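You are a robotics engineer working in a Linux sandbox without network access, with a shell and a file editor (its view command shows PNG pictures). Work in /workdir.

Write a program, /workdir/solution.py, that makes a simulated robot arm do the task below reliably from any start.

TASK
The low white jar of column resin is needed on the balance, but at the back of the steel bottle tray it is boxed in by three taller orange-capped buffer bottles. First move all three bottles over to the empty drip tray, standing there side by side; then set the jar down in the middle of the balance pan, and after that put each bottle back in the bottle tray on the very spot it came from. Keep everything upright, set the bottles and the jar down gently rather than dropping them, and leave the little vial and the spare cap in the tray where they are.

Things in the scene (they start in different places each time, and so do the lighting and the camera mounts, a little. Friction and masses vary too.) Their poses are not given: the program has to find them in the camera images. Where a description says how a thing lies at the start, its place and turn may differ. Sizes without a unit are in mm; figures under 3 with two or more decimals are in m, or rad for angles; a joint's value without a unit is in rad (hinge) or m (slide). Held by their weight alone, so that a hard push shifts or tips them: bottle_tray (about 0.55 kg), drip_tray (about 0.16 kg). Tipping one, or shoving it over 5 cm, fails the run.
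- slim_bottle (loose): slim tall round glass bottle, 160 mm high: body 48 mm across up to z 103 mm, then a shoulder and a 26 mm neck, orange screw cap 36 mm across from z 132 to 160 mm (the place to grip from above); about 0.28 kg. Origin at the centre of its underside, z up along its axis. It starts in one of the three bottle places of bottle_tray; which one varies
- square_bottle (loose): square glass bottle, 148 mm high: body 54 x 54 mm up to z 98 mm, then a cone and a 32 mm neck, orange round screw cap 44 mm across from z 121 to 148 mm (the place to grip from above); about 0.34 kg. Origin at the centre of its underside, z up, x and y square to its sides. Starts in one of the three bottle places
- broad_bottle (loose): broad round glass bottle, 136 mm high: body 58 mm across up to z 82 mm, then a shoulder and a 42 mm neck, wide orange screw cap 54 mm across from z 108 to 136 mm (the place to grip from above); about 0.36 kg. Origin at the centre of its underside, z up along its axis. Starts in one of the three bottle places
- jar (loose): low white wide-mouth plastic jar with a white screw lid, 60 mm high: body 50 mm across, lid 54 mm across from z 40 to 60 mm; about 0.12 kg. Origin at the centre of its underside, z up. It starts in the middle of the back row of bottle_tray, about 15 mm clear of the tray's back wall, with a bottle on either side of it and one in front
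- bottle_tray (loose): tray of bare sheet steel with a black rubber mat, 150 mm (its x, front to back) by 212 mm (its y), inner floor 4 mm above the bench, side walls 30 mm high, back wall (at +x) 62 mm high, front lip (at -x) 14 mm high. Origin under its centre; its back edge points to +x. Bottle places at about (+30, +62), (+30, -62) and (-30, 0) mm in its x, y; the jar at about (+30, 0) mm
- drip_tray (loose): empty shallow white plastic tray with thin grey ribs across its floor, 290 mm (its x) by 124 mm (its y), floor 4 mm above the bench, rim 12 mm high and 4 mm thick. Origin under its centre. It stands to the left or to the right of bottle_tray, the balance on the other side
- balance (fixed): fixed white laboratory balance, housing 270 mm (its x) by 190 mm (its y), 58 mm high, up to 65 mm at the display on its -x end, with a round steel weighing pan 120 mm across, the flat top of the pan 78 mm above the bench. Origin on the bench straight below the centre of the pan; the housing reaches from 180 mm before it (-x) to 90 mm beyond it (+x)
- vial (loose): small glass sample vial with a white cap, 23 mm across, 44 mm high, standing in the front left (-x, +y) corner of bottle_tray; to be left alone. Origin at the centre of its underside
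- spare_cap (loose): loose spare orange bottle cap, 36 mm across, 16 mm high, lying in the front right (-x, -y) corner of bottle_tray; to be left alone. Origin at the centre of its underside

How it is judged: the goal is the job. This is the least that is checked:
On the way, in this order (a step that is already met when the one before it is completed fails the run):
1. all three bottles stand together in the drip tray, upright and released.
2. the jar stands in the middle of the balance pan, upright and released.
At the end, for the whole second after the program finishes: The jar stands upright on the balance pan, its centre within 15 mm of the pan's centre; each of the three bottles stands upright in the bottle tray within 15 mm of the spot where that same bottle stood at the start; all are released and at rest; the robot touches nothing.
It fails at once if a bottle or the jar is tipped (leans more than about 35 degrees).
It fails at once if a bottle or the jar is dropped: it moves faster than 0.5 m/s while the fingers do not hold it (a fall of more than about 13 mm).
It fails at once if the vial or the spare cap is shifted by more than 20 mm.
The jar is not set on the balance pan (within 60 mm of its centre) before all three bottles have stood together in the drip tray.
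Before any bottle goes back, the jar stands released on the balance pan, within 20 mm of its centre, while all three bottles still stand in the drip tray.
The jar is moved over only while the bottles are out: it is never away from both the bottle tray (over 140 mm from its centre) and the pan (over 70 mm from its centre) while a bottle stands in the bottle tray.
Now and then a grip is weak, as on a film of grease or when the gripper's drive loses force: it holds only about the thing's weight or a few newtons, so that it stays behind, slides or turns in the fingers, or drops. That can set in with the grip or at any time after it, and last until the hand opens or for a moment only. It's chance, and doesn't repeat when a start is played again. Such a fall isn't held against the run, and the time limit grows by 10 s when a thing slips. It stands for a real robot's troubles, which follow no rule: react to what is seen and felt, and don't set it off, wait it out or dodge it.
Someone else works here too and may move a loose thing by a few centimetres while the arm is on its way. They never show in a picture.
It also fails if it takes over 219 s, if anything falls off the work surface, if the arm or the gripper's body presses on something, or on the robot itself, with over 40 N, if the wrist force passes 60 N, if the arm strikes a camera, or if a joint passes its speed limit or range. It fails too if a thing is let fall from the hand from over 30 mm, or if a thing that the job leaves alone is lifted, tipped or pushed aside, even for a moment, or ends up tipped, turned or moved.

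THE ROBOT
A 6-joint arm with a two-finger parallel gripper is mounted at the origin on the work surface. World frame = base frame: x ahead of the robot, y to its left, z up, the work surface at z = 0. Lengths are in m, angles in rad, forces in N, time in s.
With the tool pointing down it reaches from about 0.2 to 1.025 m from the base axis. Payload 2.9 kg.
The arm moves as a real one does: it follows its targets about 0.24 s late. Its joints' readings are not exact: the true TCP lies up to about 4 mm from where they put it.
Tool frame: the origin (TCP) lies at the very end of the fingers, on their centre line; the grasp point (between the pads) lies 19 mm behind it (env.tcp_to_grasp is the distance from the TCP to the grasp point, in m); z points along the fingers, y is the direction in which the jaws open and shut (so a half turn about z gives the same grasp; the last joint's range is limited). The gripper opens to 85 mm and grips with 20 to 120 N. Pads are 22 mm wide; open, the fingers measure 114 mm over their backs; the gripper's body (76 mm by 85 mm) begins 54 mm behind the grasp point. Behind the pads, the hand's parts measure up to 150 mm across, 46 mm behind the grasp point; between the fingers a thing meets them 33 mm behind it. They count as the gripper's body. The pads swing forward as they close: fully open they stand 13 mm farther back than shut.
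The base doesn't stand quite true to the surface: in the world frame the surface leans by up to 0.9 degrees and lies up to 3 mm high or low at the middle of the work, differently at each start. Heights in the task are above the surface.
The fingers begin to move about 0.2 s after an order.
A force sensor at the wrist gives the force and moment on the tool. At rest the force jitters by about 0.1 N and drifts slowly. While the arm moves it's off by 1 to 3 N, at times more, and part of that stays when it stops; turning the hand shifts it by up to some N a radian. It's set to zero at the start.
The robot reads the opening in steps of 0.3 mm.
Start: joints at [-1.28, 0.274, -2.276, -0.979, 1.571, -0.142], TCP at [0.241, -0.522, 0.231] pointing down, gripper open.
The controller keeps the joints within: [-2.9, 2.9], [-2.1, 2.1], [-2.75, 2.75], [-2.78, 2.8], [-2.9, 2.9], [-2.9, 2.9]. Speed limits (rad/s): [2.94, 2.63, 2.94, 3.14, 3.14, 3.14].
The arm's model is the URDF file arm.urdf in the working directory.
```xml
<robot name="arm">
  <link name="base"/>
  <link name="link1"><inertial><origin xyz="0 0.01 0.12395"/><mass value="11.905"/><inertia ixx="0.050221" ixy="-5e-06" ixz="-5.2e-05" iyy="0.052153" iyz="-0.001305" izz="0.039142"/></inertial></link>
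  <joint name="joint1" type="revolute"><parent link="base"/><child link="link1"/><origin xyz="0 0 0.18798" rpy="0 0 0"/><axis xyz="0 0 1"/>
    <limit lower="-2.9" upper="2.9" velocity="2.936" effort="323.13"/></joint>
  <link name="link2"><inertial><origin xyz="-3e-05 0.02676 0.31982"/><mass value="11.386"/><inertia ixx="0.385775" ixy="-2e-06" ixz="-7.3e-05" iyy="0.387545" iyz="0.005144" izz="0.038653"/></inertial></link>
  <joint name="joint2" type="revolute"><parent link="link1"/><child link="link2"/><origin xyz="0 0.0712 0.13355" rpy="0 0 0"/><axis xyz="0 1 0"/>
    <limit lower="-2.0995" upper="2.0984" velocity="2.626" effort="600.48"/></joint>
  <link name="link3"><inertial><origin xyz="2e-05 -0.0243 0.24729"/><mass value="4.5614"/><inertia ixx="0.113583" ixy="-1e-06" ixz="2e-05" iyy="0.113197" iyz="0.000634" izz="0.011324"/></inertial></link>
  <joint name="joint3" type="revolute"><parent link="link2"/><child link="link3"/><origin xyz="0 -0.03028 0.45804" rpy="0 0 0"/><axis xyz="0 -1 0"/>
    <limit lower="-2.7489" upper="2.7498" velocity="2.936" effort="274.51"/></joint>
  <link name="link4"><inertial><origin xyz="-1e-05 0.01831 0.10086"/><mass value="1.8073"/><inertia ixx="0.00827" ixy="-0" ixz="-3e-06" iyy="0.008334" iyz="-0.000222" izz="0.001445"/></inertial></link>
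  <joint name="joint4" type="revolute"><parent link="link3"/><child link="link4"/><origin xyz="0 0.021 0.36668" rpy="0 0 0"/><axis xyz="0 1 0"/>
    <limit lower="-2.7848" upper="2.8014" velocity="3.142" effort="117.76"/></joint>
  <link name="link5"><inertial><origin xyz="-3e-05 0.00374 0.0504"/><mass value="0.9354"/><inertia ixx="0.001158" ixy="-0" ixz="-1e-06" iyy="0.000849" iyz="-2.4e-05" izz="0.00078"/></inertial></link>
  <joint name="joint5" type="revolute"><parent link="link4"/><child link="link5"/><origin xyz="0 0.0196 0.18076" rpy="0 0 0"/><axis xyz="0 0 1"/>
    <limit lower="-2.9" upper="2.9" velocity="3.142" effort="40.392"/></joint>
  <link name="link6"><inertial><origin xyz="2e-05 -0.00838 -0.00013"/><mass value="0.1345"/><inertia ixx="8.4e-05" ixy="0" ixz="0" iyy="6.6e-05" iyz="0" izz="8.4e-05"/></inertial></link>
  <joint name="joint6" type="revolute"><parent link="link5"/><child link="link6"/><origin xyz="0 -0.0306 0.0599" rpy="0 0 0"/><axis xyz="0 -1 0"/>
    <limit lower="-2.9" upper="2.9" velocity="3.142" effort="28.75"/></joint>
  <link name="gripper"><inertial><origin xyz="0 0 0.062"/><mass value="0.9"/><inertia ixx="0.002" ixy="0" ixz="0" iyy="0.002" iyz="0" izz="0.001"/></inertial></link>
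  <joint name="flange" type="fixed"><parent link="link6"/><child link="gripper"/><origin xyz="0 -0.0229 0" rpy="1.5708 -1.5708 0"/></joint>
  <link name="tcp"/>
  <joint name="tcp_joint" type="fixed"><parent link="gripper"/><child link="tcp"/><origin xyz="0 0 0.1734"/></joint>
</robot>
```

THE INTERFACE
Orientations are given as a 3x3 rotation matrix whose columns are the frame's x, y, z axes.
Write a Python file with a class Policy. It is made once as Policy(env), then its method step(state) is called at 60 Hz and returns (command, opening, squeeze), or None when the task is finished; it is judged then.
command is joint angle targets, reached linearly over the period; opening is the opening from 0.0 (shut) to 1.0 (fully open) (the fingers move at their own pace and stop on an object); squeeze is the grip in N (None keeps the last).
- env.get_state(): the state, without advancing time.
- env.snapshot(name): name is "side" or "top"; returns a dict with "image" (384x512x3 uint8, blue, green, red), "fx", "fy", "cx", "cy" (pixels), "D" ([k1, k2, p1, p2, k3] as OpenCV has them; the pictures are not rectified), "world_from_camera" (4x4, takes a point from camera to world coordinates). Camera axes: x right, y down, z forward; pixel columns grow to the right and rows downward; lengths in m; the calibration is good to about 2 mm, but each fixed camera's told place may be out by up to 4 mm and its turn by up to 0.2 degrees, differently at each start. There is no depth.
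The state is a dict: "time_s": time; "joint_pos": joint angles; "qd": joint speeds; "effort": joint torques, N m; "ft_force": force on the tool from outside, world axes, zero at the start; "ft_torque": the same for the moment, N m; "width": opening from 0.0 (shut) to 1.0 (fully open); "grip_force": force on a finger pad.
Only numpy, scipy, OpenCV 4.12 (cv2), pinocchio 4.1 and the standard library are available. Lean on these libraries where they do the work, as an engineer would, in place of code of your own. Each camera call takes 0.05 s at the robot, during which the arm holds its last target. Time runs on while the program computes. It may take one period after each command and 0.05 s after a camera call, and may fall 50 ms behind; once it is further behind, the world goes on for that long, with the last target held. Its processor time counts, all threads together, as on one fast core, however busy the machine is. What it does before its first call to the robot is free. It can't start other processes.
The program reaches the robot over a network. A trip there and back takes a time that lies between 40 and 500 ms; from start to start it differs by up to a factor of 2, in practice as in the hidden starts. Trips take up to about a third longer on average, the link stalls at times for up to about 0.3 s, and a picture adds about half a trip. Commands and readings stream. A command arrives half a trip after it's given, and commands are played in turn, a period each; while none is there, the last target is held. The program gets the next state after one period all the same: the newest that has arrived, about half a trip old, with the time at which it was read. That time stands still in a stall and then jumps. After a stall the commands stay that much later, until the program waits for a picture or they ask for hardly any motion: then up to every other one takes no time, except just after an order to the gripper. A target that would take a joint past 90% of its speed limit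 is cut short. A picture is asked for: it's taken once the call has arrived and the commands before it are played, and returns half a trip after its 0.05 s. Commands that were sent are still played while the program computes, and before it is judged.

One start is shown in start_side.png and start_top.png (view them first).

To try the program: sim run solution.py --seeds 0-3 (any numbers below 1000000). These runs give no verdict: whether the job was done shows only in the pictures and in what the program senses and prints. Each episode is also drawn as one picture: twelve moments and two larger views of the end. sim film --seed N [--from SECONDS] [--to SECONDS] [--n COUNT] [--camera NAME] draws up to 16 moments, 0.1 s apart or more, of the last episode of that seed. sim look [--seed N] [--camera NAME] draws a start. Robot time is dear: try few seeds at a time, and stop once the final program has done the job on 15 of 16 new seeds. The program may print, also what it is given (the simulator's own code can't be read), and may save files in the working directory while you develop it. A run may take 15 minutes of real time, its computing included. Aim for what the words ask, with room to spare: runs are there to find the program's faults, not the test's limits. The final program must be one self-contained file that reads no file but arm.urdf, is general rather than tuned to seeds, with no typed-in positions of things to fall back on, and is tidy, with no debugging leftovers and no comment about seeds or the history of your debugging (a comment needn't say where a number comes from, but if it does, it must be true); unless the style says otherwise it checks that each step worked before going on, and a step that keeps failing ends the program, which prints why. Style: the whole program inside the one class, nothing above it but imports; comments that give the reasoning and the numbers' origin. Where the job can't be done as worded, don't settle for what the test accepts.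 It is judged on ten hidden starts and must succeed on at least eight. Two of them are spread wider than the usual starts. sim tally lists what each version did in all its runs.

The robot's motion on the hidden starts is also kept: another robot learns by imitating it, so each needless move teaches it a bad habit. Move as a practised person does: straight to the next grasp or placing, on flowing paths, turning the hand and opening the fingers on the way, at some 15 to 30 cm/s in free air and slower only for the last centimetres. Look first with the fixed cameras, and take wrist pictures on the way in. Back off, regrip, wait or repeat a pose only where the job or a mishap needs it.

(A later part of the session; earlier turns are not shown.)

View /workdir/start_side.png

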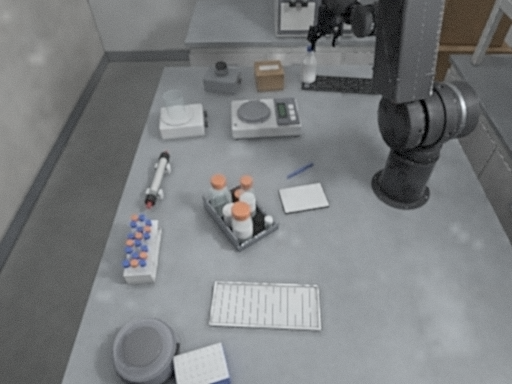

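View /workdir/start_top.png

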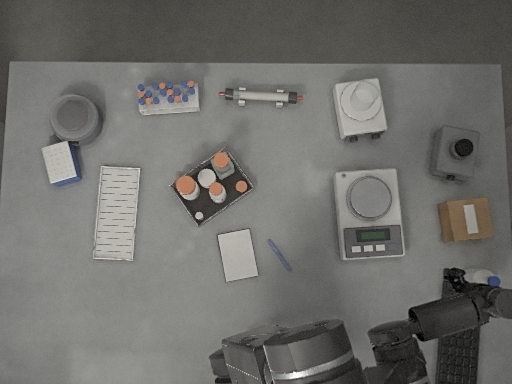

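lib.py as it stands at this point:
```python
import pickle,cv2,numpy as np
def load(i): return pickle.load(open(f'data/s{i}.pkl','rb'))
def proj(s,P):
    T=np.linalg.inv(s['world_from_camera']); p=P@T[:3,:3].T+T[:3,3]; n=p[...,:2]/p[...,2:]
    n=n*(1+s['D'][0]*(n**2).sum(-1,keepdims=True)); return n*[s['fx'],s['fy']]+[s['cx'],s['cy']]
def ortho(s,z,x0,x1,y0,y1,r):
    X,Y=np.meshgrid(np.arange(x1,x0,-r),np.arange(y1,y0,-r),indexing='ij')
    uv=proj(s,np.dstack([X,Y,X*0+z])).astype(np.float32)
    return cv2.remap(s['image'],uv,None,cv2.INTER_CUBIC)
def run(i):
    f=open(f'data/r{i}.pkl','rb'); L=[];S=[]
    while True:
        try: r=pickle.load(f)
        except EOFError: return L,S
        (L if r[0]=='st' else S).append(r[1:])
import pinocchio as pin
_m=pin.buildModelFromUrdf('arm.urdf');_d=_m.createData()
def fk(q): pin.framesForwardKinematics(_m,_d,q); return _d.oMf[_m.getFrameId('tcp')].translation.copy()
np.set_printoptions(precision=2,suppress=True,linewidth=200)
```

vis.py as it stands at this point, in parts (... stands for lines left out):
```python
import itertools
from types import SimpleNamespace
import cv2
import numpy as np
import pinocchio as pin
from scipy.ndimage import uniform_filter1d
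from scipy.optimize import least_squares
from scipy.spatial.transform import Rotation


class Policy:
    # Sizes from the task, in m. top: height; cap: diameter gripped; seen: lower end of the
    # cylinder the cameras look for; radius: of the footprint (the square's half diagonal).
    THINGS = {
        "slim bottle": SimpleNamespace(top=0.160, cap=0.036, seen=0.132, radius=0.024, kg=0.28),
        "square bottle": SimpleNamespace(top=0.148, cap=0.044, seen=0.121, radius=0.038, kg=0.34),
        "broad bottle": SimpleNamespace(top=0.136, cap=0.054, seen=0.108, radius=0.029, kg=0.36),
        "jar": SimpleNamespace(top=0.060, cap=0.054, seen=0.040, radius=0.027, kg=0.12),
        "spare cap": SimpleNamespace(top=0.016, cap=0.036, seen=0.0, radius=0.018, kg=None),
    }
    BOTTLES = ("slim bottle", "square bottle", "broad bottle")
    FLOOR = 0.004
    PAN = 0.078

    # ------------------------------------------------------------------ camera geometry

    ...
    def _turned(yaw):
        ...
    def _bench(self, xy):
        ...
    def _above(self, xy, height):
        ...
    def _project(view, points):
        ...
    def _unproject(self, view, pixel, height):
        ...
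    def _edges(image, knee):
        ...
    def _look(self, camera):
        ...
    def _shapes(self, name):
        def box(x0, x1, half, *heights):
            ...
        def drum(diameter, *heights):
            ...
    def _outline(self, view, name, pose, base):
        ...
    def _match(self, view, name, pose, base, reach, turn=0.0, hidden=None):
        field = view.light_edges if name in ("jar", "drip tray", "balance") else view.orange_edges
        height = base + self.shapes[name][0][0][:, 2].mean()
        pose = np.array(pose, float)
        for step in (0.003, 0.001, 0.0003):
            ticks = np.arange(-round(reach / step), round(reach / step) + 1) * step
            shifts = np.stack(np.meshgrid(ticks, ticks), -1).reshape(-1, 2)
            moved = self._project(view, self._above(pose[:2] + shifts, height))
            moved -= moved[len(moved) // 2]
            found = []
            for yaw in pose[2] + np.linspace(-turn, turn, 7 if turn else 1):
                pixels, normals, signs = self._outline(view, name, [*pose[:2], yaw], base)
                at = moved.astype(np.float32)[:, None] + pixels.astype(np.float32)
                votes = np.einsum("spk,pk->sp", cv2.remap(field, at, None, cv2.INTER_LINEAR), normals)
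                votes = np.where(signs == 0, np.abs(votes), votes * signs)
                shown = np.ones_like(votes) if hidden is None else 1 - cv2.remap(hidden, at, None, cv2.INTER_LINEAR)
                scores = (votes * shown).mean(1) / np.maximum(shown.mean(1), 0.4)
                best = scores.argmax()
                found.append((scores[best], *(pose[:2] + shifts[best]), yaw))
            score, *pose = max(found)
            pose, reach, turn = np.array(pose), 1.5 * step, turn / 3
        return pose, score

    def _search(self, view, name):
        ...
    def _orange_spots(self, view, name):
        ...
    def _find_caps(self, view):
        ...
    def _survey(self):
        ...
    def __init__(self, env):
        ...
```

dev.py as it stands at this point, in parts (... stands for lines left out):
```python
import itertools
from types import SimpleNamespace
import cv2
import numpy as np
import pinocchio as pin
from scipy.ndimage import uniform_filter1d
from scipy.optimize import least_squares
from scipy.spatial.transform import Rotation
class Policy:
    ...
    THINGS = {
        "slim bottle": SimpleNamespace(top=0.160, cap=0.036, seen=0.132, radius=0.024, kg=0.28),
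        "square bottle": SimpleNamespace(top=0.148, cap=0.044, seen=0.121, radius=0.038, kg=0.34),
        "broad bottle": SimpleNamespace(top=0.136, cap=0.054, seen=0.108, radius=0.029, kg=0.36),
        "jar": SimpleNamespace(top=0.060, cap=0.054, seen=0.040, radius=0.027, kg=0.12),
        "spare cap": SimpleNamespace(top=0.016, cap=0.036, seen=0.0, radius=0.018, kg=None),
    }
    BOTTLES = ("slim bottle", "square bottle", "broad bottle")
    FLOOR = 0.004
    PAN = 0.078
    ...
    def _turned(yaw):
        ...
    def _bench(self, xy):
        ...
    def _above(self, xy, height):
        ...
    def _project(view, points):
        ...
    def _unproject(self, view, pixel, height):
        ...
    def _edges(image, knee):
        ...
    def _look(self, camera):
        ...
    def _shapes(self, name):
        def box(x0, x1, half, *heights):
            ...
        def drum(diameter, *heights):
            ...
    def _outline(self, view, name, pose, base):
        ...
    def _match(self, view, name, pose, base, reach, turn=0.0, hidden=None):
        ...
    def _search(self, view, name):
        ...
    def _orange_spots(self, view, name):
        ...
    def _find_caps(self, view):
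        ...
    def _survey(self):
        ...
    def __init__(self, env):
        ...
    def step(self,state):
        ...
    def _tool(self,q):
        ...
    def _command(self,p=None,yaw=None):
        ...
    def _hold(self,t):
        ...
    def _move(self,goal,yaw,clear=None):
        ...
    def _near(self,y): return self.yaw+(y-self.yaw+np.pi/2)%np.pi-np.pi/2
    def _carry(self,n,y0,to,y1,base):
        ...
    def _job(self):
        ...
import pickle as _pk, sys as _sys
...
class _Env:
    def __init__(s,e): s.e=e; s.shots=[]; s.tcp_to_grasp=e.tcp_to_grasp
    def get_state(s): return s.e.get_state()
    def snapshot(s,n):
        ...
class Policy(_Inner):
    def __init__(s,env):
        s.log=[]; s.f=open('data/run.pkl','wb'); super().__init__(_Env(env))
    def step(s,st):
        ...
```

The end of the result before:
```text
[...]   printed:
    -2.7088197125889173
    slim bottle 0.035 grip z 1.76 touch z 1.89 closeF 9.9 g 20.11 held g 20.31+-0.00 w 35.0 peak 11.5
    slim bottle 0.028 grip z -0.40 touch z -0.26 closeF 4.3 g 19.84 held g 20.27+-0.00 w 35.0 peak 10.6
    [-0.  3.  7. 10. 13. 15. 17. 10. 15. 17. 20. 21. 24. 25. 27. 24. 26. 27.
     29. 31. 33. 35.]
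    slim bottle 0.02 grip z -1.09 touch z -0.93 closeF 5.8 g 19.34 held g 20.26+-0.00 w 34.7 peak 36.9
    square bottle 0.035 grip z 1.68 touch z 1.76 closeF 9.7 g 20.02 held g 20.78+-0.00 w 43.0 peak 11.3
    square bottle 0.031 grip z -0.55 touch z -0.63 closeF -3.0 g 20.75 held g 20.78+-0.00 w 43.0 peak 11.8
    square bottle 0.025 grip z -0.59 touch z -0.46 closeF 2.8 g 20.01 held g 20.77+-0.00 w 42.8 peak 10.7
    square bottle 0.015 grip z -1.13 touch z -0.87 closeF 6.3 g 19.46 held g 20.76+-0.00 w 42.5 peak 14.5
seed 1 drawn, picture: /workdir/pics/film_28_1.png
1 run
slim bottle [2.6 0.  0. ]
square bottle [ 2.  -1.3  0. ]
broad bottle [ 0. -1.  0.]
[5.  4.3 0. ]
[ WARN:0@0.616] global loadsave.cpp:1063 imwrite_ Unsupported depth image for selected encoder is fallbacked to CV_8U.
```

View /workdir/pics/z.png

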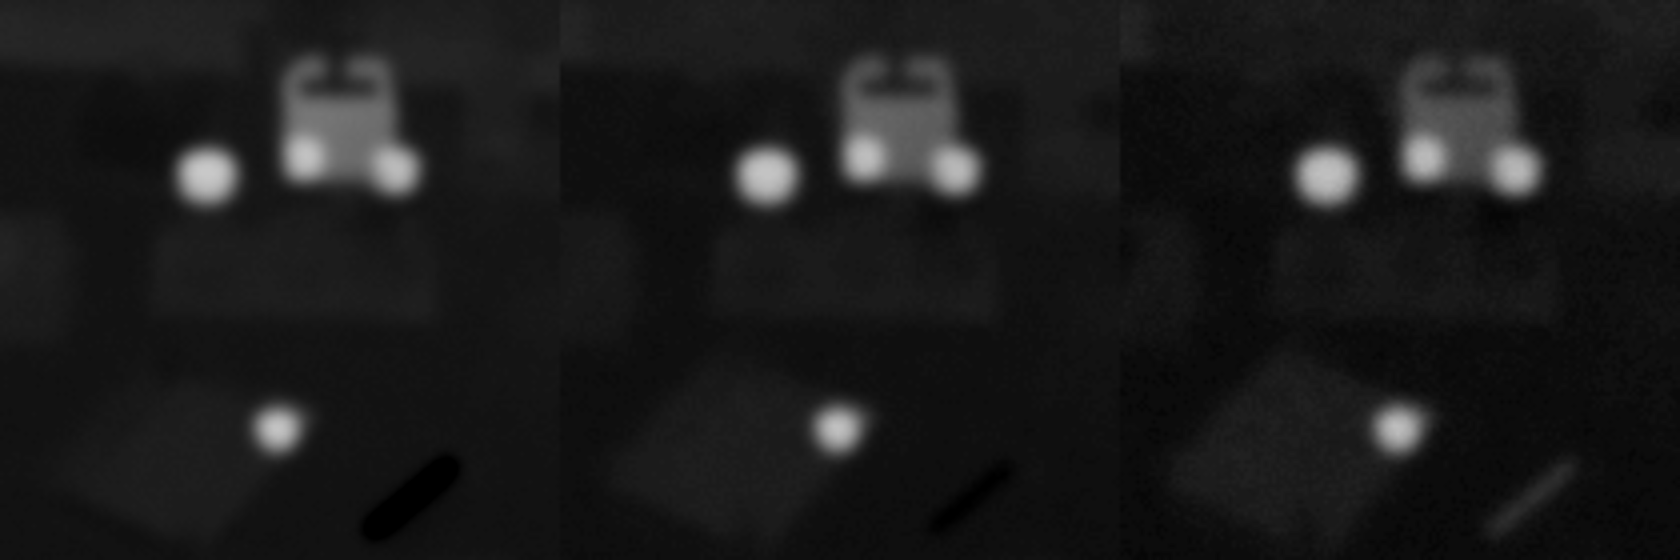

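```bash
cd /workdir; python3 -c "
from lib import *
L,S=run(0)
print(np.round([l[0]['ft_force'][2] for l in L if 25.1<l[0]['time_s']<26.3][::2]))"
cat > solution.py <<'E'
import itertools
from collections import deque
from types import SimpleNamespace

import cv2
import numpy as np
import pinocchio as pin
from scipy.ndimage import uniform_filter1d


class Policy:
    """Parks three bottles in the drip tray, sets the jar on the balance and puts the bottles back.

    The job is one generator that yields a command per period. Things are found by fitting their
    known outlines to the pictures, and are set down by touch. A pose is (x, y, yaw); the hand
    always points down, and its yaw is the direction in which the jaws open. Units: m, rad, N, s.
    """

    class Failure(Exception):
        """The job cannot go on."""

    class Mishap(Exception):
        """One attempt at moving a thing went wrong."""

    # From the task. top: height; cap, skirt: diameter and lower edge of the cap or lid;
    # radius: of the footprint (half the diagonal for the square bottle).
    THINGS = {
        "slim bottle": SimpleNamespace(top=0.160, cap=0.036, skirt=0.132, radius=0.024),
        "square bottle": SimpleNamespace(top=0.148, cap=0.044, skirt=0.121, radius=0.038),
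        "broad bottle": SimpleNamespace(top=0.136, cap=0.054, skirt=0.108, radius=0.029),
        "jar": SimpleNamespace(top=0.060, cap=0.054, skirt=0.040, radius=0.027),
        "spare cap": SimpleNamespace(top=0.016, cap=0.036, skirt=0.0, radius=0.018),
    }
    BOTTLES = ("slim bottle", "square bottle", "broad bottle")
    FLOOR = 0.004     # of either tray, above the bench
    PAN = 0.078       # top of the weighing pan
    STROKE = 0.085    # full opening of the gripper
    PERIOD = 1 / 60

    DEPTH = 0.033     # fingertips below a thing's top, so that the pads cover the whole cap
    SQUEEZE = 20.0    # the least there is, and ample for a bottle that weighs 3.5 N
    CRUISE = 0.28     # level travel
    CLIMB = 0.18      # vertical travel
    CREEP = 0.003     # a touch builds some 11 N/mm and takes about 0.5 s to answer: under 20 N at this pace
    HEADROOM = 0.035  # of a path over what it crosses; the rounded corners use up to 20 mm of it
    MIN_SCORE = 0.3   # an outline in plain view scores 0.4 to 0.9

    def __init__(self, env):
        cv2.setNumThreads(1)
        self.env = env
        self.model = pin.buildModelFromUrdf("arm.urdf")
        self.data = self.model.createData()
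        self.frame = self.model.getFrameId("tcp")
        self.shapes = {name: self._shapes(name) for name in (*self.THINGS, "balance", "drip tray")}
        self.at = {}                                      # best known pose of each thing
        self.base = dict.fromkeys(self.shapes, 0.0)       # height of what it stands on
        self.base.update(dict.fromkeys(self.THINGS, self.FLOOR))
        self.mount_error = {"top": np.zeros(2), "side": np.zeros(2)}
        self.bias = {name: {} for name in self.shapes}    # per camera: seen pose less known pose
        self.home, self.slot = {}, {}                     # each bottle's spot in the two trays
        self.levels = []                                  # (run in x, run in y, rise) felt along the bench
        self.held = None
        self.forces = deque(maxlen=30)
        self.state = self.q = self.tcp = self.yaw = None
        self.opening = self.STROKE
        self.script = self._job()

    def step(self, state):
        if self.state is None or state["time_s"] > self.state["time_s"]:
            self.forces.append(state["ft_force"][2])
        self.state = state
        try:
            return next(self.script, None)
        except self.Failure as failure:
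            print(f"Stopped: {failure}.")
            return None

    # ------------------------------------------------------------------ the job

    def _job(self):
        self.q = np.array(self.state["joint_pos"])
        tool = self._tool(self.q)
        self.tcp, self.yaw = tool.translation.copy(), np.arctan2(tool.rotation[1, 1], tool.rotation[0, 1])
        self._survey()
        order = self._plan_order()
        # Going back in reverse order, each bottle meets the same neighbours as on its way out.
        moves = [(name, "drip tray") for name in order] + [("jar", "balance")]
        moves += [(name, "bottle tray") for name in reversed(order)]
        for name, place in moves:
            yield from self._transfer(name, place)
        for _ in range(3):
            yield from self._rise()
            self._track(self._look("side"))
            astray = [move for move in moves[3:] if not self._in_place(*move)]
            if not astray:
                print("Done: the jar is on the balance and the bottles are back.")
                return
            yield from self._transfer(*astray[0])
        raise self.Failure(f"the {astray[0][0]} does not stay in its place")

    def _plan_order(self):
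        """Order and drip tray slots that give the shortest paths, which lift no bottle over another."""
        best = (np.inf,)
        # Slots 92 mm apart leave some 20 mm both to the rim and between the bottles.
        for order, slots in itertools.product(itertools.permutations(self.BOTTLES),
                                              itertools.permutations((-0.092, 0.0, 0.092))):
            self.slot = dict(zip(order, slots))
            scene, cost = dict(self.at), 0.0
            for name in order:
                start, goal = scene[name][:2], self._goal(name, "drip tray")
                height = self._highest(start, goal, self.THINGS[name].radius, scene, name)
                cost += np.linalg.norm(goal - start) + 4 * height
                scene[name] = goal
            best = min(best, (cost, order, slots))
        self.slot = dict(zip(*best[1:]))
        return best[1]

    def _goal(self, name, place):
        if place == "bottle tray":
            return self.home[name]
        return self._placed(self.at[place], [self.slot[name] if place == "drip tray" else 0.0, 0.0])

    def _in_place(self, name, place):
        return np.linalg.norm(self.at[name][:2] - self._goal(name, place)) < 0.010

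    def _transfer(self, name, place):
        for _ in range(4):
            try:
                gripped_at = yield from self._pick(name)
                yield from self._put(name, place, gripped_at)
                return
            except self.Mishap as mishap:
                print(f"{self.state['time_s']:.1f} s: {mishap}.")
                yield from self._recover(name)
        raise self.Failure(f"the {name} did not reach the {place} in four attempts")

    def _pick(self, name):
        """Grips a thing by its cap and returns where the joints then put the TCP."""
        thing = self.THINGS[name]
        top = self.base[name] + thing.top
        # Someone may move the thing while the arm is on its way, so look from just above it. The
        # forearm hides it from the top camera there; the side camera sees in under the fingers.
        yaw = self._jaw_yaw(name, self.at[name])
        hover = [*self.at[name][:2], top + self._sight_gap(name, yaw)]
        yield from self._travel(hover, yaw, self._open_width(name))
        if name not in self._track(self._look("side")):
            raise self.Mishap(f"the {name} is not to be seen under the hand")
        xy = self.at[name][:2]
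        if np.linalg.norm(xy - self.tcp[:2]) > 0.004:
            yield from self._travel([*xy, top - self.DEPTH], self._jaw_yaw(name, xy), ease=True)
        else:
            yield from self._follow([[*xy, top], [*xy, top - self.DEPTH]], [self.CLIMB, 0.09])
        self.opening = 0.0
        yield from self._hold(0.15)
        self._track(self._look("top"), skip=name)    # costs no time: the fingers are closing meanwhile
        if not (yield from self._wait(lambda: self._grips(name), 1.5)):
            raise self.Mishap(f"the fingers did not close on the {name}")
        self.held = name
        yield from self._hold(0.1)
        return self._felt_tcp()

    def _put(self, name, place, gripped_at):
        base = self.PAN if place == "balance" else self.FLOOR
        goal = self._goal(name, place)
        rise, doubt = self._bench_rise(goal - gripped_at[:2])
        level = gripped_at[2] + base - self.base[name]    # TCP height at touchdown on a level bench
        # Stop high enough for a thing that has slid to the fingertips, and look at it and its place.
        yield from self._travel([*goal, level + rise + self.DEPTH], self._jaw_yaw(name, goal))
        view = self._look("side")
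        self._track(view, skip=name)
        slide = self._slide(view, name)
        goal = self._goal(name, place)
        if np.linalg.norm(goal - self.tcp[:2]) > 0.004:
            yield from self._follow([[*goal, self.tcp[2]]], [0.1])
        touched_at = yield from self._touch_down(level + rise + slide, 0.006 if slide else doubt)
        if not slide and abs(touched_at[2] - level - rise) < doubt + 0.002:
            self.levels.append([*(goal - gripped_at[:2]), touched_at[2] - level])
        self.at[name], self.base[name], self.bias[name] = np.append(goal, 0.0), base, {}
        yield from self._release(name, touched_at[2])

    def _bench_rise(self, run):
        """Expected rise of the bench over a run (x, y), and how far that may be out.

        A Bayesian fit of the slope to the touches so far: a prior of 0.008 (half the 0.9 degrees
        the bench may lean), and 0.6 mm allowed on each touch for the arm's own errors.
        """
        levels = np.reshape(self.levels, (-1, 3)) / 0.0006
        spread = np.linalg.inv(np.eye(2) / 0.008 ** 2 + levels[:, :2].T @ levels[:, :2])
        return run @ spread @ levels[:, :2].T @ levels[:, 2], 0.001 + 1.7 * np.sqrt(run @ spread @ run)

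    def _touch_down(self, height, doubt):
        """Lowers the held thing until the wrist feels it land; returns the TCP at that moment."""
        speed = 0.0
        while self.tcp[2] > height - doubt - 0.012:
            speed = min(speed + 0.5 * self.PERIOD, self.CREEP + 4 * max(self.tcp[2] - height - doubt, 0))
            yield self._command(self.tcp - [0, 0, speed * self.PERIOD])
            forces, felt = list(self.forces), self._felt_tcp()
            # The sensor is off by up to 3 N in motion, but quiet once the arm creeps.
            threshold = 2.0 if felt[2] < height + doubt + 0.002 else 5.0
            if min(forces[-2:]) - np.median(forces[:-8]) > threshold:
                return felt
        raise self.Mishap(f"the {self.held} was not felt to land")

    def _release(self, name, height):
        """Takes the load off by easing back to the height of the touch, and opens the fingers."""
        self.held = None
        for z in np.linspace(self.tcp[2], height, 5):
            yield self._command([*self.tcp[:2], z])
        self.opening = self._open_width(name)
        if not (yield from self._wait(lambda: self._width() > self.THINGS[name].cap + 0.004, 3.0)):
            raise self.Failure("the fingers do not open")

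    def _recover(self, name):
        """Lets go, gets out of the cameras' way and finds the thing again."""
        self.held = None
        yield from self._hold(1.0)
        self._look("side")
        yield from self._release(name, self.tcp[2])
        yield from self._rise()
        self._look("side")
        yield from self._travel([0.3, -0.4, 0.3], self.yaw)
        self._look("side")
        self._look("top")
        raise self.Failure("no recovery")

    # ------------------------------------------------------------------ the hand

    def _width(self):
        return self.state["width"] * self.STROKE

    def _open_width(self, name):
        """15 mm to spare on either side covers the cameras' and the arm's errors together."""
        return self.THINGS[name].cap + 0.030

    def _grips(self, name):
        return self.state["grip_force"] > 0.3 and abs(self._width() - self.THINGS[name].cap) < 0.006

    def _jaw_yaw(self, name, xy):
        """The jaw direction, within a quarter turn of the present one, that best suits a thing at xy."""
        xy = xy[:2]
        yaws = self.yaw + np.radians(np.arange(-90, 91, 5))
        jaws = np.column_stack([np.cos(yaws), np.sin(yaws)])
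        cost = 0.5 * np.abs(yaws - self.yaw)
        sight = self.side_eye[:2] - xy
        # Jaws within 45 degrees of the side camera's line of sight put a finger before the cap.
        cost += 6 * np.maximum(np.abs(jaws @ sight) / np.linalg.norm(sight) - 0.7, 0)
        tray = self.at["bottle tray"]
        if name == "jar" and np.linalg.norm(xy - tray[:2]) < 0.12:
            # The back wall is 15 mm from the jar and as high, so the jaws must run along it.
            cost += 50 * np.abs(np.cos(yaws - tray[2]))
        for other, side in itertools.product(set(self.BOTTLES) - {name}, (-1, 1)):
            finger = xy + side * jaws * (self._open_width(name) / 2 + 0.008)
            room = np.linalg.norm(finger - self.at[other][:2], axis=1) - self.THINGS[other].cap / 2
            cost += 200 * np.maximum(0.040 - room, 0)    # 20 mm for the finger's links, 20 mm of air
        yaw = yaws[cost.argmin()]
        # The last joint takes up the base's swing less the hand's turn; keep it off its stops.
        last_joint = self.q[5] + np.arctan2(*xy[::-1]) - np.arctan2(*self.tcp[1::-1]) - (yaw - self.yaw)
        return yaw + np.pi * np.sign(last_joint) * (abs(last_joint) > 2.7)

    # ------------------------------------------------------------------ motion

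    def _tool(self, q):
        pin.framesForwardKinematics(self.model, self.data, np.asarray(q))
        return self.data.oMf[self.frame].copy()

    def _felt_tcp(self):
        return self._tool(self.state["joint_pos"]).translation.copy()

    def _command(self, tcp=None):
        """The next period's command. Steps are small, so a few Newton steps solve the joints."""
        if self.held and not self._grips(self.held):
            raise self.Mishap(f"the {self.held} slipped from the grip")
        if tcp is not None:
            self.tcp = np.array(tcp)
        cos, sin = np.cos(self.yaw), np.sin(self.yaw)
        goal = pin.SE3(np.array([[-sin, cos, 0], [cos, sin, 0], [0, 0, -1]]), self.tcp)
        for _ in range(3):
            error = pin.log6(self._tool(self.q).actInv(goal)).vector
            jacobian = pin.computeFrameJacobian(self.model, self.data, self.q, self.frame)
            self.q = self.q + np.linalg.solve(jacobian.T @ jacobian + 1e-6 * np.eye(6), jacobian.T @ error)
        if np.linalg.norm(error) > 0.002 or np.any(np.abs(self.q) > self.model.upperPositionLimit - 0.02):
            raise self.Failure(f"the point {self.tcp.round(3)} is out of the arm's reach")
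        return self.q, self.opening / self.STROKE, self.SQUEEZE

    def _hold(self, seconds):
        for _ in range(round(seconds / self.PERIOD)):
            yield self._command()

    def _wait(self, condition, seconds):
        for _ in range(round(seconds / self.PERIOD)):
            yield self._command()
            if condition():
                return True
        return False

    def _follow(self, points, speeds, yaws=None, openings=None):
        """Runs through the points in one flowing move, each leg at its own speed."""
        yaws, openings = yaws or [self.yaw] * len(points), openings or [self.opening] * len(points)
        knots = np.vstack([[*self.tcp, self.yaw, self.opening], np.column_stack([points, yaws, openings])])
        legs = np.diff(knots, axis=0)
        # The hand turns at 1.3 rad/s at most, which leaves the last joint room for the base's swing.
        spans = np.maximum(np.linalg.norm(legs[:, :3], axis=1) / speeds, np.abs(legs[:, 3]) / 1.3)
        times = np.append(0, np.cumsum(spans + 1e-6))
        ticks = np.arange(-11, times[-1] / self.PERIOD + 13) * self.PERIOD
        path = np.column_stack([np.interp(ticks, times, column) for column in knots.T])
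        # Two running means, 12 periods each way in all, ramp the speed and round the corners.
        for *tcp, self.yaw, self.opening in uniform_filter1d(
                uniform_filter1d(path, 21, axis=0, mode="nearest"), 5, axis=0, mode="nearest"):
            yield self._command(tcp)

    def _travel(self, goal, yaw, opening=None, ease=False):
        """Up, across and down, no higher than needed, turning and opening the hand on the way."""
        start, end = self.tcp[:2], np.array(goal[:2])
        height = self._highest(start, end, 0.057, self.at, self.held)    # the open fingers' half span
        if self.held:
            thing = self.THINGS[self.held]
            height = max(height, self._highest(start, end, thing.radius, self.at, self.held) + thing.top - self.DEPTH)
        height += self.HEADROOM
        opening = self.opening if opening is None else opening
        yield from self._follow([[*start, max(height, self.tcp[2])], [*end, max(height, goal[2])], goal],
                                [self.CLIMB, self.CRUISE, 0.09 if ease else self.CLIMB],
                                [self.yaw, yaw, yaw], [self.opening, opening, opening])

    def _rise(self):
        height = self._highest(self.tcp[:2], self.tcp[:2], 0.057, self.at, None) + self.HEADROOM
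        yield from self._follow([[*self.tcp[:2], max(height, self.tcp[2])]], [self.CLIMB])

    def _highest(self, start, end, radius, scene, skip):
        """Top of the tallest thing within 12 mm of a disc swept from start to end."""
        line = np.linspace(start, end, 60)
        discs = [(scene[name], thing.radius, self.base[name] + thing.top)
                 for name, thing in self.THINGS.items() if name != skip]
        # Discs that hold the whole bottle tray, as high as its back wall, and the whole balance.
        discs += [(scene["bottle tray"], 0.13, 0.062), (self._placed(scene["balance"], [-0.045, 0]), 0.165, self.PAN)]
        return max([0.012] + [top for xy, size, top in discs
                              if np.linalg.norm(line - xy[:2], axis=1).min() < radius + size + 0.012])

    # ------------------------------------------------------------------ finding things

    def _survey(self):
        """Finds everything while the arm is still out of the way."""
        for _ in range(3):
            top, side = self._look("top"), self._look("side")
            missing = self._find_all(top)
            if not missing:
                break
        else:
            raise self.Failure(f"the top camera does not show the {missing}")
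        self.side_eye = side.pose[:3, 3]
        # Both cameras are a few mm out, so split their difference over the caps: evenly across the
        # side camera's line of sight, and in the top camera's favour along it, where the side is weak.
        gap = np.median([self._match(side, name, self.at[name], self.FLOOR, 0.021)[0] - self.at[name]
                         for name in self.BOTTLES], axis=0)[:2]
        sight = self.at["bottle tray"][:2] - self.side_eye[:2]
        shift = 0.5 * gap - 0.2 * sight * (gap @ sight) / (sight @ sight)
        self.mount_error = {"top": -shift, "side": gap - shift}
        side.pose[:2, 3] -= self.mount_error["side"]
        for pose in self.at.values():
            pose[:2] += shift
        self.bias = {name: {"top": np.zeros(3)} for name in self.shapes}
        self.home = {name: self.at[name][:2].copy() for name in self.BOTTLES}
        self._track(side)

    def _find_all(self, view):
        """Locates every thing in the top picture; returns the name of one that is missing, if any."""
        self.at = self._find_bottle_tray(view)
        if not self.at:
            return "bottles in their tray"
        for name in ("balance", "drip tray"):
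            self.at[name] = self._search(view, name)
        for name in self.shapes:
            self.at[name], score = self._match(view, name, self.at[name], self.base[name], 0.012)
            if score < self.MIN_SCORE:
                return name
        return None

    def _find_bottle_tray(self, view):
        """Rough poses of the tray and its contents, from the four orange spots that fit its layout."""
        names = (*self.BOTTLES, "spare cap")
        _, labels, stats, centres = cv2.connectedComponentsWithStats(np.uint8(view.orange > 20), connectivity=4)
        choices = {name: [] for name in names}
        # From above the caps cover 100 to 350 pixels.
        for label in np.flatnonzero((stats[:, cv2.CC_STAT_AREA] > 60) & (stats[:, cv2.CC_STAT_AREA] < 500)):
            values = view.orange[labels == label]
            area = np.sum(values > np.percentile(values, 80) / 2)    # half height: the same in any light
            for name in names:
                thing = self.THINGS[name]
                xy = self._unproject(view, centres[label], self.FLOOR + (thing.top + thing.skirt) / 2)
                outline = self._outline(view, name, [*xy, 0], self.FLOOR)[0].astype(np.float32)
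                # Spots measure about 2 mm under their caps.
                misfit = thing.cap * (np.sqrt(area / cv2.contourArea(outline)) - 1) + 0.002
                if abs(misfit) < 0.007:
                    choices[name].append((label, complex(*xy), misfit))
        least, found = 0.05, {}
        for chosen in itertools.product(*choices.values()):
            labels, spots, misfits = map(np.array, zip(*chosen))
            if len(set(labels)) < 4:
                continue
            # Points are complex numbers here: the task's three places, and the spare cap's corner.
            for places in itertools.permutations((0.030 + 0.062j, 0.030 - 0.062j, -0.030)):
                layout = np.array([*places, -0.050 - 0.078j])
                turn = np.exp(1j * np.angle(np.vdot(layout - layout.mean(), spots)))
                centre = np.mean(spots - turn * layout)
                cost = np.linalg.norm(np.append(spots - centre - turn * layout, 3 * misfits))
                if cost < least:
                    named = zip((*names, "jar", "bottle tray"), (*spots, centre + 0.030 * turn, centre))
                    least, found = cost, {name: np.array([z.real, z.imag, np.angle(turn)]) for name, z in named}
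        return found

    def _search(self, view, name):
        """Rough pose of a large thing anywhere in the arm's reach, from a plan view in 7 mm cells."""
        cell = 0.007
        grid = np.stack(np.meshgrid(np.arange(0.05, 1.05, cell), np.arange(-0.8, 0.8, cell)), -1)
        height = self.shapes[name][0][0][:, 2].max()
        pixels = self._project(view, self._raised(grid.reshape(-1, 2), height)).reshape(grid.shape)
        field = self._edges(cv2.remap(cv2.GaussianBlur(view.light, (0, 0), 1), pixels, None, cv2.INTER_LINEAR,
                                      borderMode=cv2.BORDER_REPLICATE), 0.03)
        # By the divergence theorem, the edges round a shape add up to this field over its area.
        inflow = -cv2.Sobel(field[..., 0], -1, 1, 0) - cv2.Sobel(field[..., 1], -1, 0, 1)
        free = np.all([np.linalg.norm(grid - pose[:2], axis=-1) > 0.09 for pose in self.at.values()], axis=0)
        found = []
        for yaw in np.radians(np.arange(-180, 180, 5) if name == "balance" else np.arange(-90, 90, 5)):
            stencil = np.zeros((244, 244), np.float32)    # 61 cells square, drawn four times as fine
            for corners, sign in self.shapes[name]:
                hull = cv2.convexHull(np.int32(self._placed([0, 0, yaw], corners[:, :2]) / cell * 4 + 122))
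                stencil += cv2.fillConvexPoly(np.zeros_like(stencil), hull, sign)
            stencil = cv2.resize(stencil, (61, 61), interpolation=cv2.INTER_AREA)
            scores = cv2.filter2D(inflow, -1, stencil, borderType=cv2.BORDER_CONSTANT) * free
            found.append((scores.max(), *grid.reshape(-1, 2)[scores.argmax()], yaw))
        return np.array(max(found)[1:])

    def _track(self, view, skip=None):
        """Follows the loose things in a new picture; returns the names of those it shows."""
        seen = []
        for name in ("drip tray", *self.BOTTLES, "jar"):
            if name == skip:
                continue
            hidden = self._hidden(view, name, self._tool(self.q))
            if self._share_shown(view, name, hidden) < 0.5:
                continue
            bias = self.bias[name].get(view.camera)
            expected = self.at[name] + (0 if bias is None else bias)
            pose, score = self._match(view, name, expected, self.base[name], 0.006, hidden)
            far_pose, far_score = self._match(view, name, expected, self.base[name], 0.06, hidden)
            if far_score > 1.15 * score:
                pose, score = far_pose, far_score
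            self.note(view, name, pose - expected, score, bias, self._share_shown(view, name, hidden))  #DEV
            if score < self.MIN_SCORE:
                continue
            seen.append(name)
            # A camera repeats its own earlier reading more closely than it agrees with the arm.
            if np.linalg.norm((pose - expected)[:2]) > (0.016 if bias is None else 0.010):
                print(f"{self.state['time_s']:.1f} s: the {name} has moved.")
                self.at[name] = self.at[name] + pose - expected
            elif bias is None:
                self.bias[name][view.camera] = pose - expected
        return seen

    def note(self, view, name, d, score, bias, share):  #DEV
        print("   %.1f %s %s %s %.2f %s %.2f" % (self.state["time_s"], view.camera, name, (d * 1e3).round(1), score, bias is None, share))  #DEV

    def _slide(self, view, name):
        """How far the held thing is seen to have slid down the pads; 0 if too little to tell."""
        hidden = self._hidden(view, name, self._tool(self.q))
        base = self.tcp[2] + self.DEPTH - self.THINGS[name].top
        pose, score = self._match(view, name, [*self.tcp[:2], 0], base, 0.036, hidden)
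        # To a camera looking down at a slant, a thing that hangs lower seems to stand nearer.
        sight = self.side_eye - self.tcp
        slide = (pose[:2] - self.tcp[:2]) @ sight[:2] * sight[2] / (sight[:2] @ sight[:2])
        print("   slide", name, round(slide * 1e3, 1), round(score, 2), ((pose[:2] - self.tcp[:2]) * 1e3).round(1))  #DEV
        return 0.0

    def _sight_gap(self, name, yaw):
        """Least height of the fingertips over a thing at which the side camera sees its top."""
        thing = self.THINGS[name]
        sight = self.side_eye - [*self.at[name][:2], self.base[name] + thing.top]
        distance = np.linalg.norm(sight[:2])
        # The ray from the middle of the top has to pass under the back of the nearer finger.
        overhang = abs(sight[:2] @ [np.cos(yaw), np.sin(yaw)]) / distance * (self._open_width(name) / 2 + 0.015)
        return max(0.025, overhang * sight[2] / distance)

    # ------------------------------------------------------------------ outlines in pictures

    def _look(self, camera):
        shot = self.env.snapshot(camera)
        _, green, red = cv2.split(shot["image"].astype(np.float32))
        # Less its median, red over green ignores the lamp's tint; a logarithm ignores its strength.
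        view = SimpleNamespace(
            camera=camera, pose=np.array(shot["world_from_camera"]), distortion=np.array(shot["D"], float),
            matrix=np.array([[shot["fx"], 0, shot["cx"]], [0, shot["fy"], shot["cy"]], [0, 0, 1]]),
            orange=red - green - np.median((red - green)[::8, ::8]), light=np.log(green + 30))
        view.pose[:2, 3] -= self.mount_error[camera]
        view.orange_edges, view.light_edges = self._edges(view.orange, 13), self._edges(view.light, 0.08)
        return view

    @staticmethod
    def _edges(image, knee):
        """Gradients that level off above the knee, so that a long faint edge outvotes a short glint."""
        image = cv2.GaussianBlur(image, (0, 0), 0.7)
        across, down = cv2.Sobel(image, -1, 1, 0, scale=1 / 8), cv2.Sobel(image, -1, 0, 1, scale=1 / 8)
        size = np.sqrt(across ** 2 + down ** 2 + knee ** 2)
        return cv2.merge([across / size, down / size])

    def _shapes(self, name):
        """Convex parts that a thing is known by, each brighter (1) or darker (-1) inside, or either (0)."""
        if name == "drip tray":
            return [(self._box((-0.145, 0.145), (-0.062, 0.062), (0.002, 0.012)), 1)]
        if name == "balance":
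            # The housing, the grey display panel (measured in the pictures) and the mirroring pan.
            return [(self._box((-0.180, 0.090), (-0.095, 0.095), (0.008, 0.055)), 1),
                    (self._box((-0.174, -0.086), (-0.083, 0.083), (0.062,)), -1),
                    (self._drum(0.060, self.PAN), 0)]
        thing = self.THINGS[name]
        cap = self._drum(thing.cap / 2, thing.skirt, thing.top)
        return [(np.vstack([cap, self._drum(0.025, 0.0)]) if name == "jar" else cap, 1)]

    def _outline(self, view, name, pose, base):
        """Pixels along a thing's expected outlines, 48 to a part, with inward normals and signs."""
        pixels, normals, signs = [], [], []
        for corners, sign in self.shapes[name]:
            hull = self._silhouette(view, corners, pose, base)
            sides = np.roll(hull, -1, axis=0) - hull
            lengths = np.linalg.norm(sides, axis=1)
            ends = np.cumsum(lengths)
            along = (np.arange(48) + 0.5) / 48 * ends[-1]
            side = np.searchsorted(ends, along)
            tangents = sides[side] / lengths[side, None]
            pixels.append(hull[side] + tangents * (along - ends[side] + lengths[side])[:, None])
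            normals.append(tangents[:, ::-1] * [-1, 1])
            signs.append(np.full(48, sign))
        return np.vstack(pixels).astype(np.float32), np.vstack(normals), np.concatenate(signs)

    def _match(self, view, name, pose, base, reach, hidden=None):
        """The pose within reach at which a thing's outline lies best on the edges, and its score."""
        field = view.light_edges if name in ("jar", "drip tray", "balance") else view.orange_edges
        height = base + self.shapes[name][0][0][:, 2].mean()
        pose, turn = np.array(pose, float), 0.0 if name in self.THINGS else max(0.05, 3 * reach)
        for step in (0.003, 0.001, 0.0003):
            ticks = np.arange(-round(reach / step), round(reach / step) + 1) * step
            spots = pose[:2] + np.stack(np.meshgrid(ticks, ticks), -1).reshape(-1, 2)
            shifts = self._project(view, self._raised(spots, height))
            shifts = shifts - shifts[len(shifts) // 2]
            found = []
            for yaw in pose[2] + np.linspace(-turn, turn, 7 if turn else 1):
                pixels, normals, signs = self._outline(view, name, [*pose[:2], yaw], base)
                pixels = shifts[:, None] + pixels
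                votes = np.einsum("spk,pk->sp", cv2.remap(field, pixels, None, cv2.INTER_LINEAR), normals)
                votes = np.where(signs == 0, np.abs(votes), votes * signs)
                shown = np.ones_like(votes) if hidden is None else 1 - cv2.remap(hidden, pixels, None, cv2.INTER_LINEAR)
                # Hidden points do not vote, but a mere scrap of an outline must not win.
                scores = np.mean(votes * shown, axis=1) / np.maximum(shown.mean(axis=1), 0.6)
                found.append((scores.max(), *spots[scores.argmax()], yaw))
            score, *pose = max(found)
            pose, reach, turn = np.array(pose), 1.5 * step, turn / 3
        return pose, score

    def _hidden(self, view, name, tool):
        """Mask of what may cover a thing or be taken for it: the arm, nearer things and other caps."""
        half = max(self.opening, self._width() if self.opening == 0 else 0) / 2
        # In the tool frame: the fingers, their linkage, and the gripper's body with the wrist.
        parts = [self._box((-0.013, 0.013), (side * half, side * (half + 0.017)), (-0.045, 0)) for side in (-1, 1)]
        parts += [self._box((-0.02, 0.02), (-half - 0.035, half + 0.035), (-0.11, -0.05)), self._drum(0.045, -0.25, -0.073)]
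        hulls = [self._project(view, part @ tool.rotation.T + tool.translation) for part in parts]
        # The links, as cubes swept from joint to joint.
        cube = self._box((-1, 1), (-1, 1), (-1, 1))
        for joint, size in ((2, 0.10), (3, 0.07), (4, 0.045)):
            ends = [self.data.oMi[end].translation + size * cube for end in (joint, joint + 1)]
            hulls.append(self._project(view, np.vstack(ends)))
        spots = {other: (self.at[other], self.base[other]) for other in (*self.THINGS, name)}
        if self.held:
            spots[self.held] = (np.append(self.tcp[:2], 0), self.tcp[2] + self.DEPTH - self.THINGS[self.held].top)
        ranges = {other: np.linalg.norm(pose[:2] - view.pose[:2, 3]) for other, (pose, _) in spots.items()}
        for other, thing in self.THINGS.items():
            if other != name and (ranges[other] < ranges[name] or name == "drip tray"):
                # A bottle's shoulder is some 25 mm below its cap.
                shoulder = thing.skirt - 0.025 if other in self.BOTTLES else thing.top
                hulls.append(self._silhouette(view, self._drum(thing.radius, 0.0, shoulder), *spots[other]))
            if other not in (name, "jar"):
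                hulls.append(self._silhouette(view, self._drum(thing.cap / 2 + 0.002, thing.skirt, thing.top), *spots[other]))
        mask = np.zeros_like(view.light)
        for hull in hulls:
            cv2.fillConvexPoly(mask, cv2.convexHull(np.int32(hull.round())), 1)
        return mask

    def _share_shown(self, view, name, hidden):
        pixels = self._outline(view, name, self.at[name], self.base[name])[0]
        return 1 - cv2.remap(hidden, pixels[None], None, cv2.INTER_LINEAR).mean()

    # ------------------------------------------------------------------ geometry

    @staticmethod
    def _box(xs, ys, zs):
        return np.array(list(itertools.product(xs, ys, zs)), float)

    @staticmethod
    def _drum(radius, *heights):
        angles = np.linspace(0, 2 * np.pi, 32, endpoint=False)
        ring = radius * np.column_stack([np.cos(angles), np.sin(angles)])
        return np.column_stack([np.tile(ring, (len(heights), 1)), np.repeat(heights, len(ring))])

    @staticmethod
    def _placed(pose, xy):
        """World positions of points given in the frame of a pose."""
        cos, sin = np.cos(pose[2]), np.sin(pose[2])
        return np.asarray(xy) @ [[cos, sin], [-sin, cos]] + pose[:2]

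    @staticmethod
    def _raised(xy, heights):
        return np.column_stack([xy, np.broadcast_to(heights, len(xy))])

    @staticmethod
    def _project(view, points):
        local = (points - view.pose[:3, 3]) @ view.pose[:3, :3]
        pixels, _ = cv2.projectPoints(local, np.zeros(3), np.zeros(3), view.matrix, view.distortion)
        return pixels[:, 0].astype(np.float32)

    @staticmethod
    def _unproject(view, pixel, height):
        ray = view.pose[:3, :3] @ np.append(cv2.undistortPoints(np.array([[pixel]]), view.matrix, view.distortion), 1)
        return view.pose[:2, 3] + ray[:2] * (height - view.pose[2, 3]) / ray[2]

    def _silhouette(self, view, corners, pose, base):
        points = self._raised(self._placed(pose, corners[:, :2]), corners[:, 2] + base)
        return cv2.convexHull(self._project(view, points))[:, 0]
E
python3 -c "
from lib import *
import solution
p=solution.Policy(None); q=np.array([-1.28, 0.274, -2.276, -0.979, 1.571, -0.142])
for d in (0,.1):
  R=p._tool(q+[0,0,0,0,0,d]).rotation; print(np.arctan2(R[1,1],R[0,1]))"
sed -i "s#open('data/run.pkl','wb')#open('data/rSEED.pkl','wb')#" logwrap.txt
cat > go.sh <<'E'
f=$1; shift
for i in "$@"; do cat $f logwrap.txt | sed "s/rSEED/r$i/" > dev$i.py;  (sim run dev$i.py --seeds $i > data/o$i.txt 2>&1; rm dev$i.py) ; done
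E
time bash go.sh solution.py 5; cat data/o5.txt
```

```text
[-4. -3. -3. -3. -3. -3.  3.  5.  8. 10. 12. 17. 20. 23. 22. 28. 30. 33. 35. 38. 41. 43. 43. 43. 43. 43. 52. 53. 54. 54. 54. 54. 54. 54. 54. 54.]
-2.708800041286694
-2.808800042125719
seed 5: ran (84.39 s, 0.73 s of it while the program computed)
  peaks (forces smoothed over 0.04 s; joint_speed as a share of its limit): {'wrist_N': 20.28, 'joint_speed': 0.33}
  printed:
       0.0 side drip tray [-3.  -6.3  7.4] 0.74 True 1.00
       0.0 side slim bottle [-0.3  2.4  0. ] 0.64 True 1.00
       0.0 side square bottle [-1.   1.7  0. ] 0.64 True 0.90
       0.0 side broad bottle [0. 0. 0.] 0.64 True 1.00
       3.8 side drip tray [0. 0. 0.] 0.73 False 1.00
       3.8 side broad bottle [0.3 0.  0. ] 0.64 False 1.00
       5.3 top drip tray [0.3 0.  0. ] 0.83 False 1.00
       5.3 top slim bottle [-0.3  0.   0. ] 0.53 False 1.00
       5.3 top square bottle [0.  0.3 0. ] 0.62 False 0.71
       8.7 side drip tray [ 0.3 -0.7 -7.4] 0.72 False 0.88
       8.7 side slim bottle [0. 0. 0.] 0.66 False 1.00
       8.7 side square bottle [0. 0. 0.] 0.66 False 0.90
       8.7 side jar [-1.3  4.   0. ] 0.89 True 0.71
       slide broad bottle -12.7 0.3 [ 2.  -6.4]
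       14.5 side drip tray [ 0.3 -0.3 -3.7] 0.72 False 0.92
       14.5 side square bottle [0. 0. 0.] 0.64 False 0.90
       14.5 side broad bottle [ 1.3 -4.3  0. ] 0.67 True 1.00
       14.5 side jar [0.3 0.3 0. ] 0.88 False 0.71
       16.1 top drip tray [ 0.3 -0.3 -3.7] 0.80 False 0.94
       16.1 top slim bottle [ 0.3 -1.7  0. ] 0.49 False 0.54
       16.1 top broad bottle [4.7 3.3 0. ] 0.64 True 1.00
       20.0 side drip tray [ 0.3 -0.7 -7.4] 0.72 False 0.79
       20.0 side slim bottle [0. 0. 0.] 0.65 False 1.00
       20.0 side broad bottle [0. 0. 0.] 0.68 False 1.00
       20.0 side jar [-1.3  0.6  0. ] 0.90 False 1.00
       slide square bottle -12.7 0.16 [-1.  -6.7]
       26.5 side drip tray [ 0.  -0.6 -5.6] 0.72 False 0.81
       26.5 side slim bottle [0. 0. 0.] 0.64 False 1.00
       26.5 side square bottle [-0.4 -5.   0. ] 0.67 True 1.00
       26.5 side broad bottle [0. 0. 0.] 0.67 False 1.00
       26.5 side jar [-1.3  0.6  0. ] 0.90 False 1.00
       28.0 top drip tray [ 0.6 -0.3 -7.4] 0.79 False 0.89
       28.0 top square bottle [3.3 3.3 0. ] 0.60 True 1.00
       28.0 top broad bottle [0. 0. 0.] 0.64 False 1.00
       32.1 side drip tray [ 0.3 -0.3 -1.9] 0.70 False 0.73
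       32.1 side square bottle [0.  0.3 0. ] 0.67 False 1.00
       32.1 side broad bottle [ 0.  -0.6  0. ] 0.68 False 1.00
       32.1 side jar [-1.  -1.4  0. ] 0.96 False 1.00
       slide slim bottle -9.6 0.07 [-6.7 -4.3]
       38.5 side drip tray [ 0.3 -0.3 -3.7] 0.70 False 0.75
       38.5 side slim bottle [-0.7 -4.7  0. ] 0.66 True 1.00
       38.5 side square bottle [0. 0. 0.] 0.67 False 1.00
       38.5 side broad bottle [0. 0. 0.] 0.68 False 1.00
       38.5 side jar [-1.6  0.3  0. ] 0.96 False 0.83
       40.3 top drip tray [ 0.3 -0.3 -3.7] 0.78 False 0.85
       40.3 top slim bottle [3.3 3.7 0. ] 0.63 True 1.00
       40.3 top square bottle [0. 0. 0.] 0.61 False 1.00
       40.3 top broad bottle [-0.3 -0.3  0. ] 0.64 False 1.00
       43.0 side drip tray [ 0.3 -0.7 -7.4] 0.70 False 0.75
       43.0 side slim bottle [ 0.  -0.3  0. ] 0.66 False 1.00
       43.0 side square bottle [0.3 0.  0. ] 0.67 False 1.00
       43.0 side broad bottle [0. 0. 0.] 0.68 False 1.00
       slide jar 16.0 0.69 [ 2.4 23. ]
       50.3 side drip tray [ 0.  -0.6 -5.6] 0.71 False 0.75
       50.3 side slim bottle [ 0.  -0.3  0. ] 0.66 False 0.97
       50.3 side square bottle [0.  0.3 0. ] 0.68 False 1.00
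       50.3 side broad bottle [-0.3  0.   0. ] 0.68 False 1.00
       50.3 side jar [-1.7  6.6  0. ] 0.81 True 1.00
       52.0 top broad bottle [-0.3 -0.3  0. ] 0.61 False 1.00
       52.0 top jar [-2.7  0.3  0. ] 0.84 True 1.00
       56.1 side drip tray [ 0.3 -0.3 -3.7] 0.72 False 0.81
       56.1 side square bottle [0. 0. 0.] 0.67 False 1.00
       56.1 side broad bottle [0. 0. 0.] 0.67 False 1.00
       slide slim bottle -11.2 0.21 [ -9.3 -14.8]
       62.3 side drip tray [ 0.  -0.3  1.9] 0.71 False 0.81
       62.3 side slim bottle [-2.3  3.   0. ] 0.65 True 1.00
       62.3 side square bottle [-0.3 -0.3  0. ] 0.67 False 0.93
       62.3 side broad bottle [0. 0. 0.] 0.68 False 1.00
       62.3 side jar [ 0.  -0.3  0. ] 0.82 False 1.00
       64.0 top drip tray [ 0.   0.  -9.3] 0.83 False 0.60
       64.0 top slim bottle [-2.3  0.3  0. ] 0.63 True 1.00
       64.0 top broad bottle [-0.3 -0.3  0. ] 0.63 False 1.00
       64.0 top jar [0. 0. 0.] 0.86 False 1.00
       67.9 side drip tray [ 0.3 -0.3 -3.7] 0.71 False 0.92
       67.9 side broad bottle [0. 0. 0.] 0.67 False 1.00
       slide square bottle -11.9 0.3 [ -7.  -13.7]
       73.8 side drip tray [ 0.3 -0.3 -3.7] 0.71 False 0.91
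       73.8 side slim bottle [ 0.  -0.3  0. ] 0.66 False 1.00
       73.8 side square bottle [-1.3  1.6  0. ] 0.65 True 0.90
       73.8 side broad bottle [ 0.  -2.4  0. ] 0.68 False 0.75
       73.8 side jar [ 0.  -0.3  0. ] 0.82 False 1.00
       75.3 top slim bottle [0. 0. 0.] 0.65 False 1.00
       75.3 top square bottle [-0.3 -0.6  0. ] 0.67 True 1.00
       75.3 top jar [0. 0. 0.] 0.83 False 1.00
       78.9 side drip tray [ 0.3  0.  -1.9] 0.73 False 1.00
       slide broad bottle -14.6 0.31 [  8.3 -13.7]
       82.7 side drip tray [0. 0. 0.] 0.73 False 1.00
       82.7 side broad bottle [0. 0. 0.] 0.65 True 1.00
    Done: the jar is on the balance and the bottles are back.
seed 5 drawn, picture: /workdir/pics/film_29_5.png
1 run

real	1m25.962s
user	0m0.038s
sys	0m0.009s
```

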